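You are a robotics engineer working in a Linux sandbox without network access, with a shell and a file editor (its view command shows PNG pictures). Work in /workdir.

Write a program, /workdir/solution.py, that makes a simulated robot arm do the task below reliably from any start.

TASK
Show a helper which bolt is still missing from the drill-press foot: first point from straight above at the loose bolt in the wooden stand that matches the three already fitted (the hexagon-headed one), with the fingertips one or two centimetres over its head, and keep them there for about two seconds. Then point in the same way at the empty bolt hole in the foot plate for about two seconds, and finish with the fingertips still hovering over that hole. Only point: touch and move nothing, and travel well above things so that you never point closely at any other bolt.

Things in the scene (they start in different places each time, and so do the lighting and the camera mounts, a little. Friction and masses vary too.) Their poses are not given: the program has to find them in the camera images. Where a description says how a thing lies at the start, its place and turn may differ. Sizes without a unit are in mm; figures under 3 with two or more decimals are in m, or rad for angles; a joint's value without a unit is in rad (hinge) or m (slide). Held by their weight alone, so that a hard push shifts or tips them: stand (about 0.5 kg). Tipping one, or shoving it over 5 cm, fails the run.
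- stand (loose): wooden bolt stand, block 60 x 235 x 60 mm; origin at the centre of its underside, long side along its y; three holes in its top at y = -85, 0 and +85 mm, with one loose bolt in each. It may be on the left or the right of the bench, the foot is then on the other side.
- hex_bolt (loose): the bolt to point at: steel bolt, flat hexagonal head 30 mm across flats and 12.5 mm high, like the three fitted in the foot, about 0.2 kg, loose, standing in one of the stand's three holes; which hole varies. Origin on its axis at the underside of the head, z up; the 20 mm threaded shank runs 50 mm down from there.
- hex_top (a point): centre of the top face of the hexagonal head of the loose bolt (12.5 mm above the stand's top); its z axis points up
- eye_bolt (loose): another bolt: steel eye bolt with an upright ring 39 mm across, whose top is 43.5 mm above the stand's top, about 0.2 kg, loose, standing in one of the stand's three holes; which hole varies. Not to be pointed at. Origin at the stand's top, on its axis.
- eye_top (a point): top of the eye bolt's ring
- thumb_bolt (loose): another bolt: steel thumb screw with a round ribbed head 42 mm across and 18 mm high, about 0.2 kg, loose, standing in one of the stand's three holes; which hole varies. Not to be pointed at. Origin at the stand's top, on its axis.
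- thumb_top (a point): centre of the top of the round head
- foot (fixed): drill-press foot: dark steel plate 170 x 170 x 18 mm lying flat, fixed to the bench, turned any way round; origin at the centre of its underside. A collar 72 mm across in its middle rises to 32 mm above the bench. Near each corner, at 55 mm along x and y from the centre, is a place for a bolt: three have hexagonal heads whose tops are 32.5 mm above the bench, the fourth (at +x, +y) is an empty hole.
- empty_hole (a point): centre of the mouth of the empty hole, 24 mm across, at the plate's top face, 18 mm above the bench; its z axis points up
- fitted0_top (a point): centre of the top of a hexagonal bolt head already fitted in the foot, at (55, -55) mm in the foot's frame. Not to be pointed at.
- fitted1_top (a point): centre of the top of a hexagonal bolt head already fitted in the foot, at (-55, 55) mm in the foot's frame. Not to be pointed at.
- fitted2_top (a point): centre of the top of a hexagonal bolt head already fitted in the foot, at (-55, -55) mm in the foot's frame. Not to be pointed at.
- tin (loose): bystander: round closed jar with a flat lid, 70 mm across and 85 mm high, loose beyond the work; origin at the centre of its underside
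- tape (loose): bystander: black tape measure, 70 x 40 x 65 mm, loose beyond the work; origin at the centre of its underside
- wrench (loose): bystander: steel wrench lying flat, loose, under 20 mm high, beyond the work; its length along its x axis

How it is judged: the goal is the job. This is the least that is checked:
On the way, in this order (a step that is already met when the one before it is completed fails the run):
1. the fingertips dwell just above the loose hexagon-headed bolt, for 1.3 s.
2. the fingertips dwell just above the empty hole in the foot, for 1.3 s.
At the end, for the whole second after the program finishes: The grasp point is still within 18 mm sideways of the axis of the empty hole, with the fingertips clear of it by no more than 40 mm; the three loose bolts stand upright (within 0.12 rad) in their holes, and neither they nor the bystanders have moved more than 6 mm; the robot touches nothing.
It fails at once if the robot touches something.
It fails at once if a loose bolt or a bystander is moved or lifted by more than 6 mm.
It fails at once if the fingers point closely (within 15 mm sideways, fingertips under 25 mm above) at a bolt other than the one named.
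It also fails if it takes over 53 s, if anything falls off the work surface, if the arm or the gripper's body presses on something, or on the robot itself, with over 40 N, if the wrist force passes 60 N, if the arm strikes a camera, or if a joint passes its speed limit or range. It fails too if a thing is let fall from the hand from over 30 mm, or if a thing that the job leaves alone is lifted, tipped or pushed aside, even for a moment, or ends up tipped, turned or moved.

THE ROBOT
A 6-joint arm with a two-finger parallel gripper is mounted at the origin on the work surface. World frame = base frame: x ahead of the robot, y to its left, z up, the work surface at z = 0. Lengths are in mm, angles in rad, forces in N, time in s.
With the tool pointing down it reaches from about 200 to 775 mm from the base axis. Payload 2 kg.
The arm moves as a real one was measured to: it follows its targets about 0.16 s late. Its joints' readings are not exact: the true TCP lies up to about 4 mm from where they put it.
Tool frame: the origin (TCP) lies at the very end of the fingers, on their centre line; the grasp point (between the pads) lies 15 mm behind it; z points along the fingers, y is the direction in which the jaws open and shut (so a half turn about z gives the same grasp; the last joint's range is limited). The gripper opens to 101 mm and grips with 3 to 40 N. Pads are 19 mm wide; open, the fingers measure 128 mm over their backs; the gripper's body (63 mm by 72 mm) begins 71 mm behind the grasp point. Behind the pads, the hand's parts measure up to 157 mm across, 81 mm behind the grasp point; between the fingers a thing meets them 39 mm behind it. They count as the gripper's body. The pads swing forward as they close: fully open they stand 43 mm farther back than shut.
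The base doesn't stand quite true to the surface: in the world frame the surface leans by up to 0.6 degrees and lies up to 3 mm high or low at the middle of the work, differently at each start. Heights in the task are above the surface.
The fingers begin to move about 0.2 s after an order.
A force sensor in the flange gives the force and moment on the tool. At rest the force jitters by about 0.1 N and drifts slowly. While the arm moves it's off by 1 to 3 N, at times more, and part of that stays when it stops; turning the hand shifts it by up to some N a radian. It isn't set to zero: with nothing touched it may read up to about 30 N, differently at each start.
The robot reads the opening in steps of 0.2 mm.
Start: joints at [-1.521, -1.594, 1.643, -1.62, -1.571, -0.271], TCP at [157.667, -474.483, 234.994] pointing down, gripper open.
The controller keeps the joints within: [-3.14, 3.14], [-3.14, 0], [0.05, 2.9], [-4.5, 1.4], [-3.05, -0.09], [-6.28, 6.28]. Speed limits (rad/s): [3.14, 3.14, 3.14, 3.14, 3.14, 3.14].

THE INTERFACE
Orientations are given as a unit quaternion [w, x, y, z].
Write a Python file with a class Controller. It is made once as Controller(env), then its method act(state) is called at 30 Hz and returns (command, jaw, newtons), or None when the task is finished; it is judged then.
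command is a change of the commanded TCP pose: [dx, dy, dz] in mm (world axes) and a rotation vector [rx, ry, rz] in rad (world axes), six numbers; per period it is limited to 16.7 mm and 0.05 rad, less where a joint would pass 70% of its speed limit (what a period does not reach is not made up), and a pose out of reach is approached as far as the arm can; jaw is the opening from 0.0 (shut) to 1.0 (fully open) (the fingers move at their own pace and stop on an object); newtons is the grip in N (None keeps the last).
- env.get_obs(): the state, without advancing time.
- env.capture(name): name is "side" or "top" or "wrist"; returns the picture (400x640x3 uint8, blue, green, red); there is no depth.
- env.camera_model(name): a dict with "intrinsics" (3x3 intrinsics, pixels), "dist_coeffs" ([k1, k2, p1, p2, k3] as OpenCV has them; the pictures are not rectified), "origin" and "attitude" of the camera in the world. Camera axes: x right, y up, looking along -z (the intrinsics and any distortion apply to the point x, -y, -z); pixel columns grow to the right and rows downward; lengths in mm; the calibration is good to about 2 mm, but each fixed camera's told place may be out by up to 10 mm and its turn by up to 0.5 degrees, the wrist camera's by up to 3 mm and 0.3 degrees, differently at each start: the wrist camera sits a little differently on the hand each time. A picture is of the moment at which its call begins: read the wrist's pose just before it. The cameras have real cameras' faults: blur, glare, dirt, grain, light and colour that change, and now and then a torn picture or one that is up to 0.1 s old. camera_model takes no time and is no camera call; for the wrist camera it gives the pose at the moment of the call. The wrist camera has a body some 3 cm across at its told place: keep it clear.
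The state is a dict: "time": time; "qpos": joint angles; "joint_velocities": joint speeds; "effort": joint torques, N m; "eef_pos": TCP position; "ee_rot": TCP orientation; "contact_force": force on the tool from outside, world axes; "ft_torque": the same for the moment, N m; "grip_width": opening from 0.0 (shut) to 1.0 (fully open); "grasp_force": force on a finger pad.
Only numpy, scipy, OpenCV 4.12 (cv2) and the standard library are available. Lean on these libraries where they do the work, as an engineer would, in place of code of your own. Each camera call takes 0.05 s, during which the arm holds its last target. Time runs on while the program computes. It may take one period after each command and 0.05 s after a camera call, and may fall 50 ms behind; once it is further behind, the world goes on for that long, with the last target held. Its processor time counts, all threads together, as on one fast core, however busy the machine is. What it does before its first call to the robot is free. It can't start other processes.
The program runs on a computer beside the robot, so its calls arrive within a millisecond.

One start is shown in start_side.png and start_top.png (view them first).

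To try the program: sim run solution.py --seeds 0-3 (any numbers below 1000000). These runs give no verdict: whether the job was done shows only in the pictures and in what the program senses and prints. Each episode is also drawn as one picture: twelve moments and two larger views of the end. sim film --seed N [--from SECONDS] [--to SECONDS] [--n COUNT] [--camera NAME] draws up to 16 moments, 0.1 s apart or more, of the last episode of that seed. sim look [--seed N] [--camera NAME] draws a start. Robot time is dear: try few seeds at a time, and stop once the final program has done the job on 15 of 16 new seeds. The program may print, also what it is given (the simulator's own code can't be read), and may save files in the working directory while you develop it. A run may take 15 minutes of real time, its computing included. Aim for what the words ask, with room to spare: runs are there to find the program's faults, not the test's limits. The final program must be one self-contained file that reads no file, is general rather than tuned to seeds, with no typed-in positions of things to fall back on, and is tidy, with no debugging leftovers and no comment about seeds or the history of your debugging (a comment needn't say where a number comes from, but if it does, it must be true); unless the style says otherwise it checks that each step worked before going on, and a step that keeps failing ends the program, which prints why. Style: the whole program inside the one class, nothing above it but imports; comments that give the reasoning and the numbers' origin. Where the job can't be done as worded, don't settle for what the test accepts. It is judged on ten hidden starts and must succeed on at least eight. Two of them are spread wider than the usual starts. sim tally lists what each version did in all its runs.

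View /workdir/start_side.png

View /workdir/start_top.png

```bash
cd /workdir; ls -la; sim --help; sim run --help; sim look --help; sim film --help; nproc; python3 -c "import cv2,scipy;print(cv2.__version__,scipy.__version__)"
```

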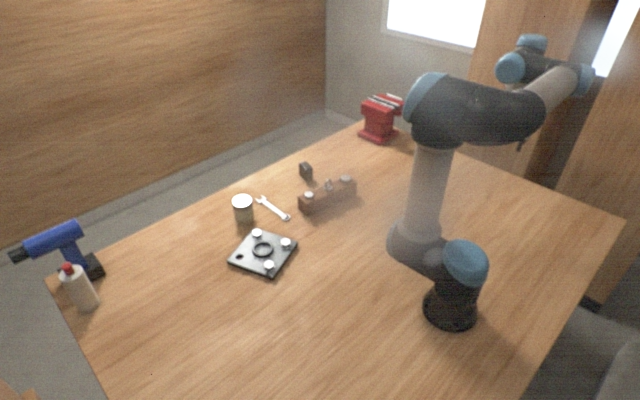

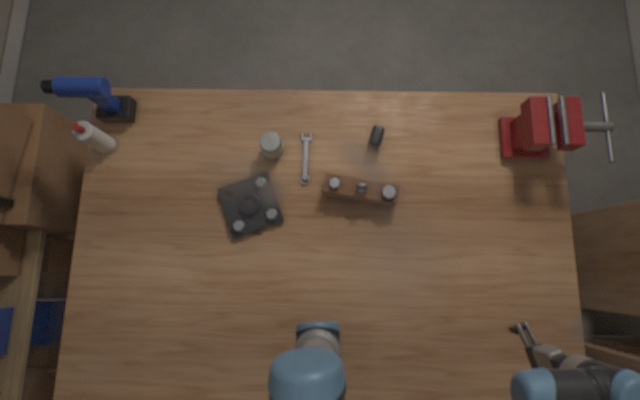

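```text
total 648
drwxr-xr-x  3 agent agent   4096 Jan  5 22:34 .
drwxr-xr-x 23 root  root    4096 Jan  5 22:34 ..
drwxr-xr-x  2 agent agent   4096 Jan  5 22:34 pics
-rw-r--r--  1 agent agent 367272 Jan  1  1970 start_side.png
-rw-r--r--  1 agent agent 282368 Jan  1  1970 start_top.png
usage: sim [-h] {run,look,film,tally} ...

positional arguments:
  {run,look,film,tally}

options:
  -h, --help            show this help message and exit
usage: sim run [-h] [--seeds SEEDS] [--film] program

positional arguments:
  program

options:
  -h, --help     show this help message and exit
  --seeds SEEDS
  --film
usage: sim look [-h] [--seed SEED] [--camera CAMERA]

options:
  -h, --help       show this help message and exit
  --seed SEED
  --camera CAMERA
usage: sim film [-h] [--seed SEED] [--from START] [--to STOP] [--n N]
                [--camera CAMERA]

options:
  -h, --help       show this help message and exit
  --seed SEED
  --from START
  --to STOP
  --n N
  --camera CAMERA
4
4.12.0 1.16.1
```

```bash
cd /workdir; for s in 1 2 3 4 5 6; do sim look --seed $s --camera top; done; sim look --seed 1 --camera wrist; ls pics
cat > probe0.py <<'E'
import numpy as np
class Controller:
    def __init__(s, env):
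        np.set_printoptions(precision=4,suppress=True)
        print(env.get_obs())
        for n in ('top','side','wrist'): print(n, env.camera_model(n))
    def act(s, st): return None
E
sim run probe0.py --seeds 1
```

```text
picture: /workdir/pics/look_1.png
picture: /workdir/pics/look_2.png
picture: /workdir/pics/look_3.png
picture: /workdir/pics/look_4.png
picture: /workdir/pics/look_5.png
picture: /workdir/pics/look_6.png
picture: /workdir/pics/look_7.png
look_1.png
look_2.png
look_3.png
look_4.png
look_5.png
look_6.png
look_7.png
seed 1: ran (1.3 s)
  peaks (forces smoothed over 0.04 s; joint_speed as a share of its limit): {'wrist_N': 0.02, 'joint_speed': 0.0}
  printed:
    {'time': 0.0, 'qpos': array([-1.5213, -1.5939,  1.6434, -1.6203, -1.5708, -0.2713]), 'joint_velocities': array([-0.0002,  0.0005, -0.002 , -0.0009,  0.0034,  0.0024]), 'effort': array([  0.2187, -21.2806, -22.4788,  -2.4185,   0.0422,   0.0313]), 'eef_pos': array([ 157.6675, -474.4832,  234.9939]), 'ee_rot': array([ 0.    ,  0.811 , -0.5851, -0.    ]), 'contact_force': array([ 1.5176, -9.9591, -4.4807]), 'ft_torque': array([ 0.0279, -0.0029,  0.024 ]), 'grasp_force': 0.0, 'grip_width': 1.000595238095238}
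    top {'intrinsics': array([[379.3333,   0.    , 319.5   ],
           [  0.    , 379.3333, 199.5   ],
           [  0.    ,   0.    ,   1.    ]]), 'dist_coeffs': array([-0.,  0.,  0.,  0.,  0.]), 'origin': array([ 302.7865,   22.3435, 1224.0431]), 'attitude': array([-0.6886, -0.0792,  0.0742,  0.717 ])}
    side {'intrinsics': array([[393.66,   0.  , 311.07],
           [  0.  , 392.64, 201.75],
           [  0.  ,   0.  ,   1.  ]]), 'dist_coeffs': array([-0.0514,  0.0538, -0.0002,  0.0007, -0.0175]), 'origin': array([-216.706 ,  739.0304,  921.1205]), 'attitude': array([-0.3534, -0.1759,  0.398 ,  0.8281])}
    wrist {'intrinsics': array([[406.7778,   0.    , 319.7889],
           [  0.    , 406.7778, 202.9889],
           [  0.    ,   0.    ,   1.    ]]), 'dist_coeffs': array([0., 0., 0., 0., 0.]), 'origin': array([ 185.5728, -568.7756,  408.2748]), 'attitude': array([-0.1556,  0.0351, -0.2174,  0.963 ])}
1 run
```

```bash
cd /workdir; python3 -c "
import cv2,numpy as np
im=[cv2.imread(f'pics/look_{i}.png') for i in range(1,8)];print([i.shape for i in im]);im.append(im[0]*0)
cv2.imwrite('m.png',np.vstack([np.hstack(im[i:i+2]) for i in range(0,8,2)]))
from scipy.spatial.transform import Rotation as R
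q=lambda a:R.from_quat(a,scalar_first=True)
T=q([0,.811,-.5851,0]);C=q([-0.1556,  0.0351, -0.2174,  0.963])
print(T.as_matrix(),(T.inv()*C).as_matrix(),T.inv().apply(np.array([ 185.5728, -568.7756,  408.2748])-[ 157.6675, -474.4832,  234.9939]))
"
```

View /workdir/m.png

```text
[(400, 640, 3), (400, 640, 3), (400, 640, 3), (400, 640, 3), (400, 640, 3), (400, 640, 3), (400, 640, 3)]
[[ 0.31535912 -0.94897241  0.        ]
 [-0.94897241 -0.31535912 -0.        ]
 [ 0.          0.         -1.        ]] [[-4.59092121e-04  9.03017663e-01  4.29603178e-01]
 [ 9.99999893e-01  3.92110365e-04  2.44433681e-04]
 [ 5.22760725e-05  4.29603244e-01 -9.03017746e-01]] [  98.28107645    3.25460855 -173.2809    ]
```

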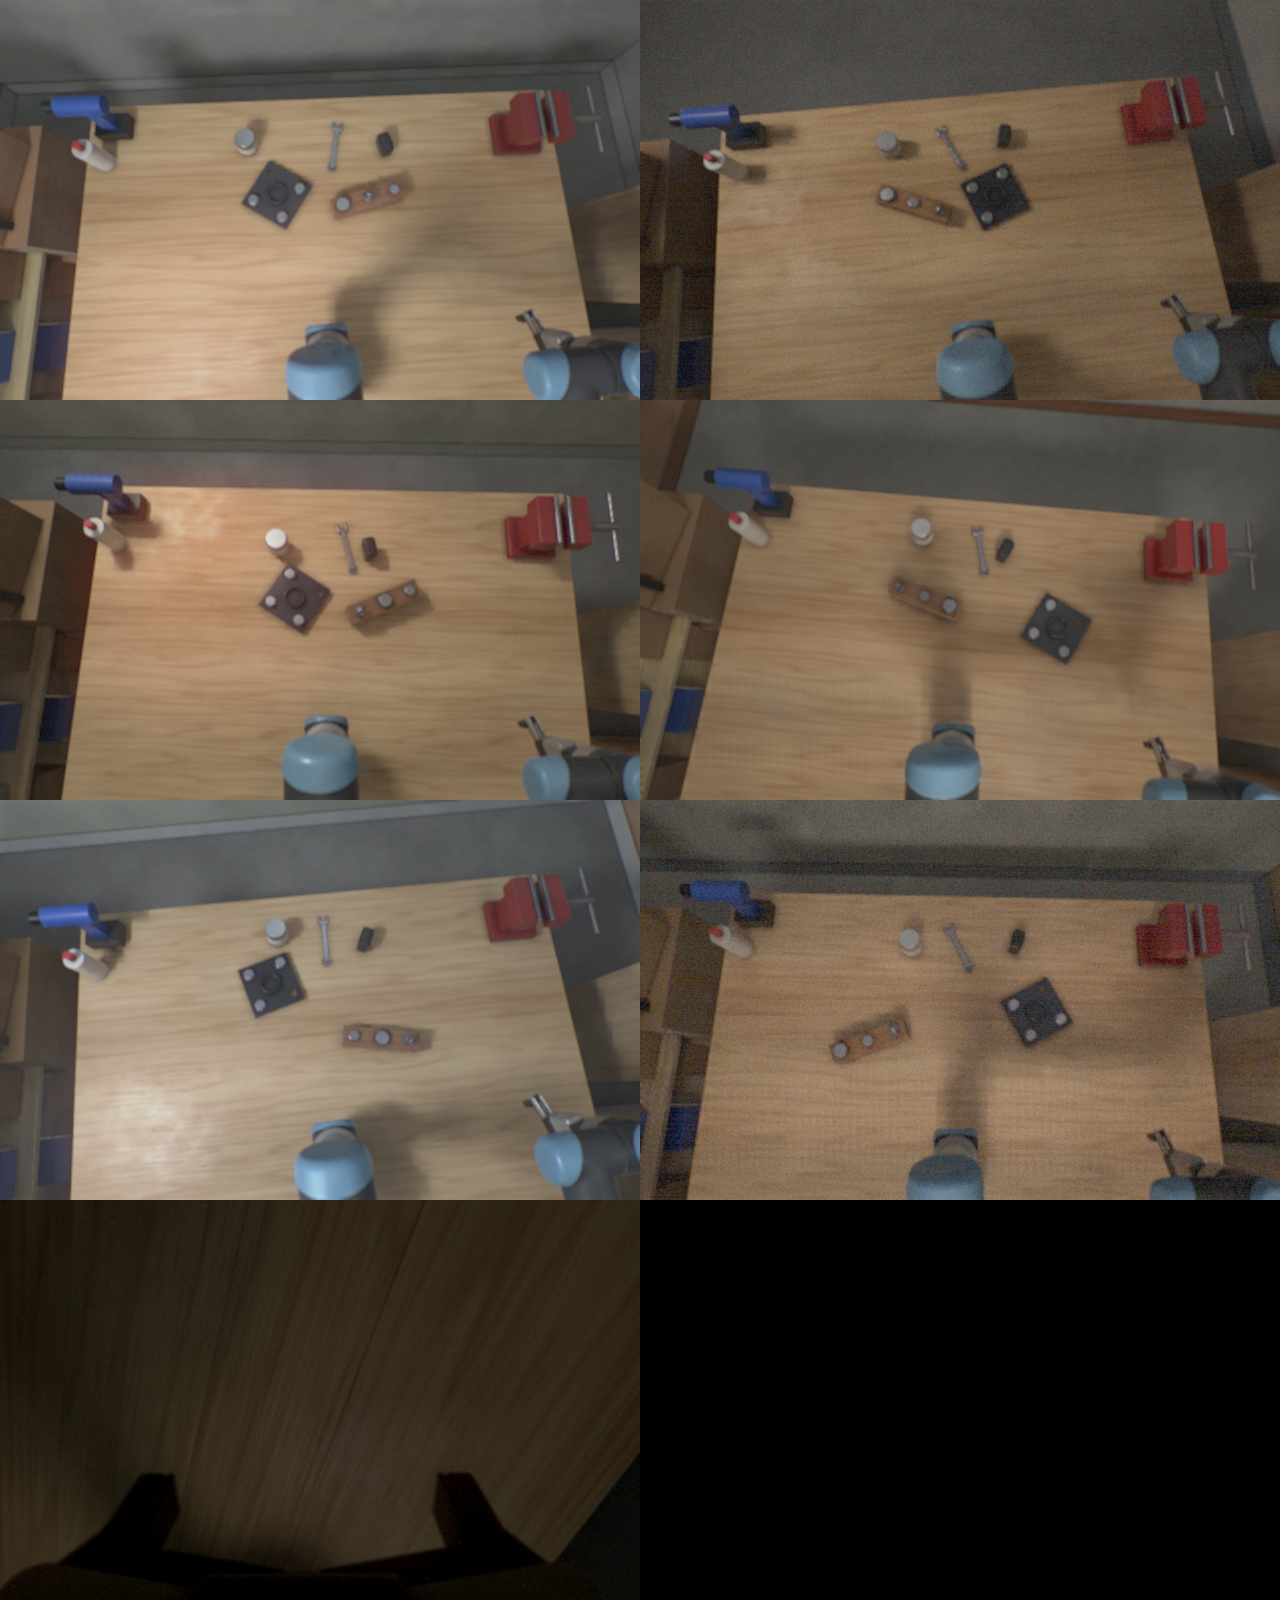

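```bash
cd /workdir; mkdir -p data; cat > probe1.py <<'E'
import numpy as np, pickle
class Controller:
    def __init__(s, env):
        m=env.camera_model('top')
        d=dict(model=m,ims=[env.capture('top') for _ in range(5)])
        k='%08d'%int(abs(m['origin'][0])*1e4)
        pickle.dump(d,open(f'/workdir/data/top_{k}.pkl','wb')); print(k)
    def act(s, st): return None
E
sim run probe1.py --seeds 0-11 | grep -v peaks | paste - - -; ls data
```

```text
seed 0: ran (1.55 s)	  printed:	    03153172
seed 1: ran (1.55 s)	  printed:	    03027865
seed 2: ran (1.55 s)	  printed:	    03054257
seed 3: ran (1.55 s)	  printed:	    03079530
seed 4: ran (1.55 s)	  printed:	    03017375
seed 5: ran (1.55 s)	  printed:	    03049092
seed 6: ran (1.55 s)	  printed:	    03387784
seed 7: ran (1.55 s)	  printed:	    02827904
seed 8: ran (1.55 s)	  printed:	    03308486
seed 9: ran (1.55 s)	  printed:	    03158952
seed 10: ran (1.55 s)	  printed:	    03402378
seed 11: ran (1.55 s)	  printed:	    02947251
12 run		
top_02827904.pkl
top_02947251.pkl
top_03017375.pkl
top_03027865.pkl
top_03049092.pkl
top_03054257.pkl
top_03079530.pkl
top_03153172.pkl
top_03158952.pkl
top_03308486.pkl
top_03387784.pkl
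top_03402378.pkl
```

```bash
cd /workdir; cat > lib.py <<'E'
import numpy as np, cv2, pickle, glob
from scipy.spatial.transform import Rotation as R
def project(m,P):
    P=np.asarray(P,float)
    c=(P.reshape(-1,3)-m['origin'])@R.from_quat(m['attitude'],scalar_first=True).as_matrix()*[1,-1,-1]
    K=m['intrinsics']; return (c[:,:2]/c[:,2:]*[K[0,0],K[1,1]]+K[:2,2]).reshape(P.shape[:-1]+(2,))
def rect(im,m,xs,ys,z):
    X,Y=np.meshgrid(xs,ys,indexing='ij')
    uv=project(m,np.stack([X,Y,X*0+z],-1)).astype(np.float32)
    return cv2.remap(im,uv,None,cv2.INTER_LINEAR)
def mont(ims,n):
    ims=list(ims)
    while len(ims)%n: ims.append(ims[0]*0)
    return np.vstack([np.hstack(ims[i:i+n]) for i in range(0,len(ims),n)])
E
python3 -c "
from lib import *
o=[]
for f in sorted(glob.glob('data/top_*')):
    d=pickle.load(open(f,'rb'));im=np.mean(d['ims'],0).astype(np.float32)
    r=rect(im,d['model'],np.arange(250,850,3.),np.arange(-480,480,3.),40)
    l=np.log(r+4); c=l[...,0]-l[...,2]
    o+=[r,cv2.cvtColor(np.clip(200+c*200,0,255),cv2.COLOR_GRAY2BGR)]
cv2.imwrite('m.png',mont(o,4))
"
```

View /workdir/m.png

```text
[ WARN:0@0.242] global loadsave.cpp:1063 imwrite_ Unsupported depth image for selected encoder is fallbacked to CV_8U.
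```

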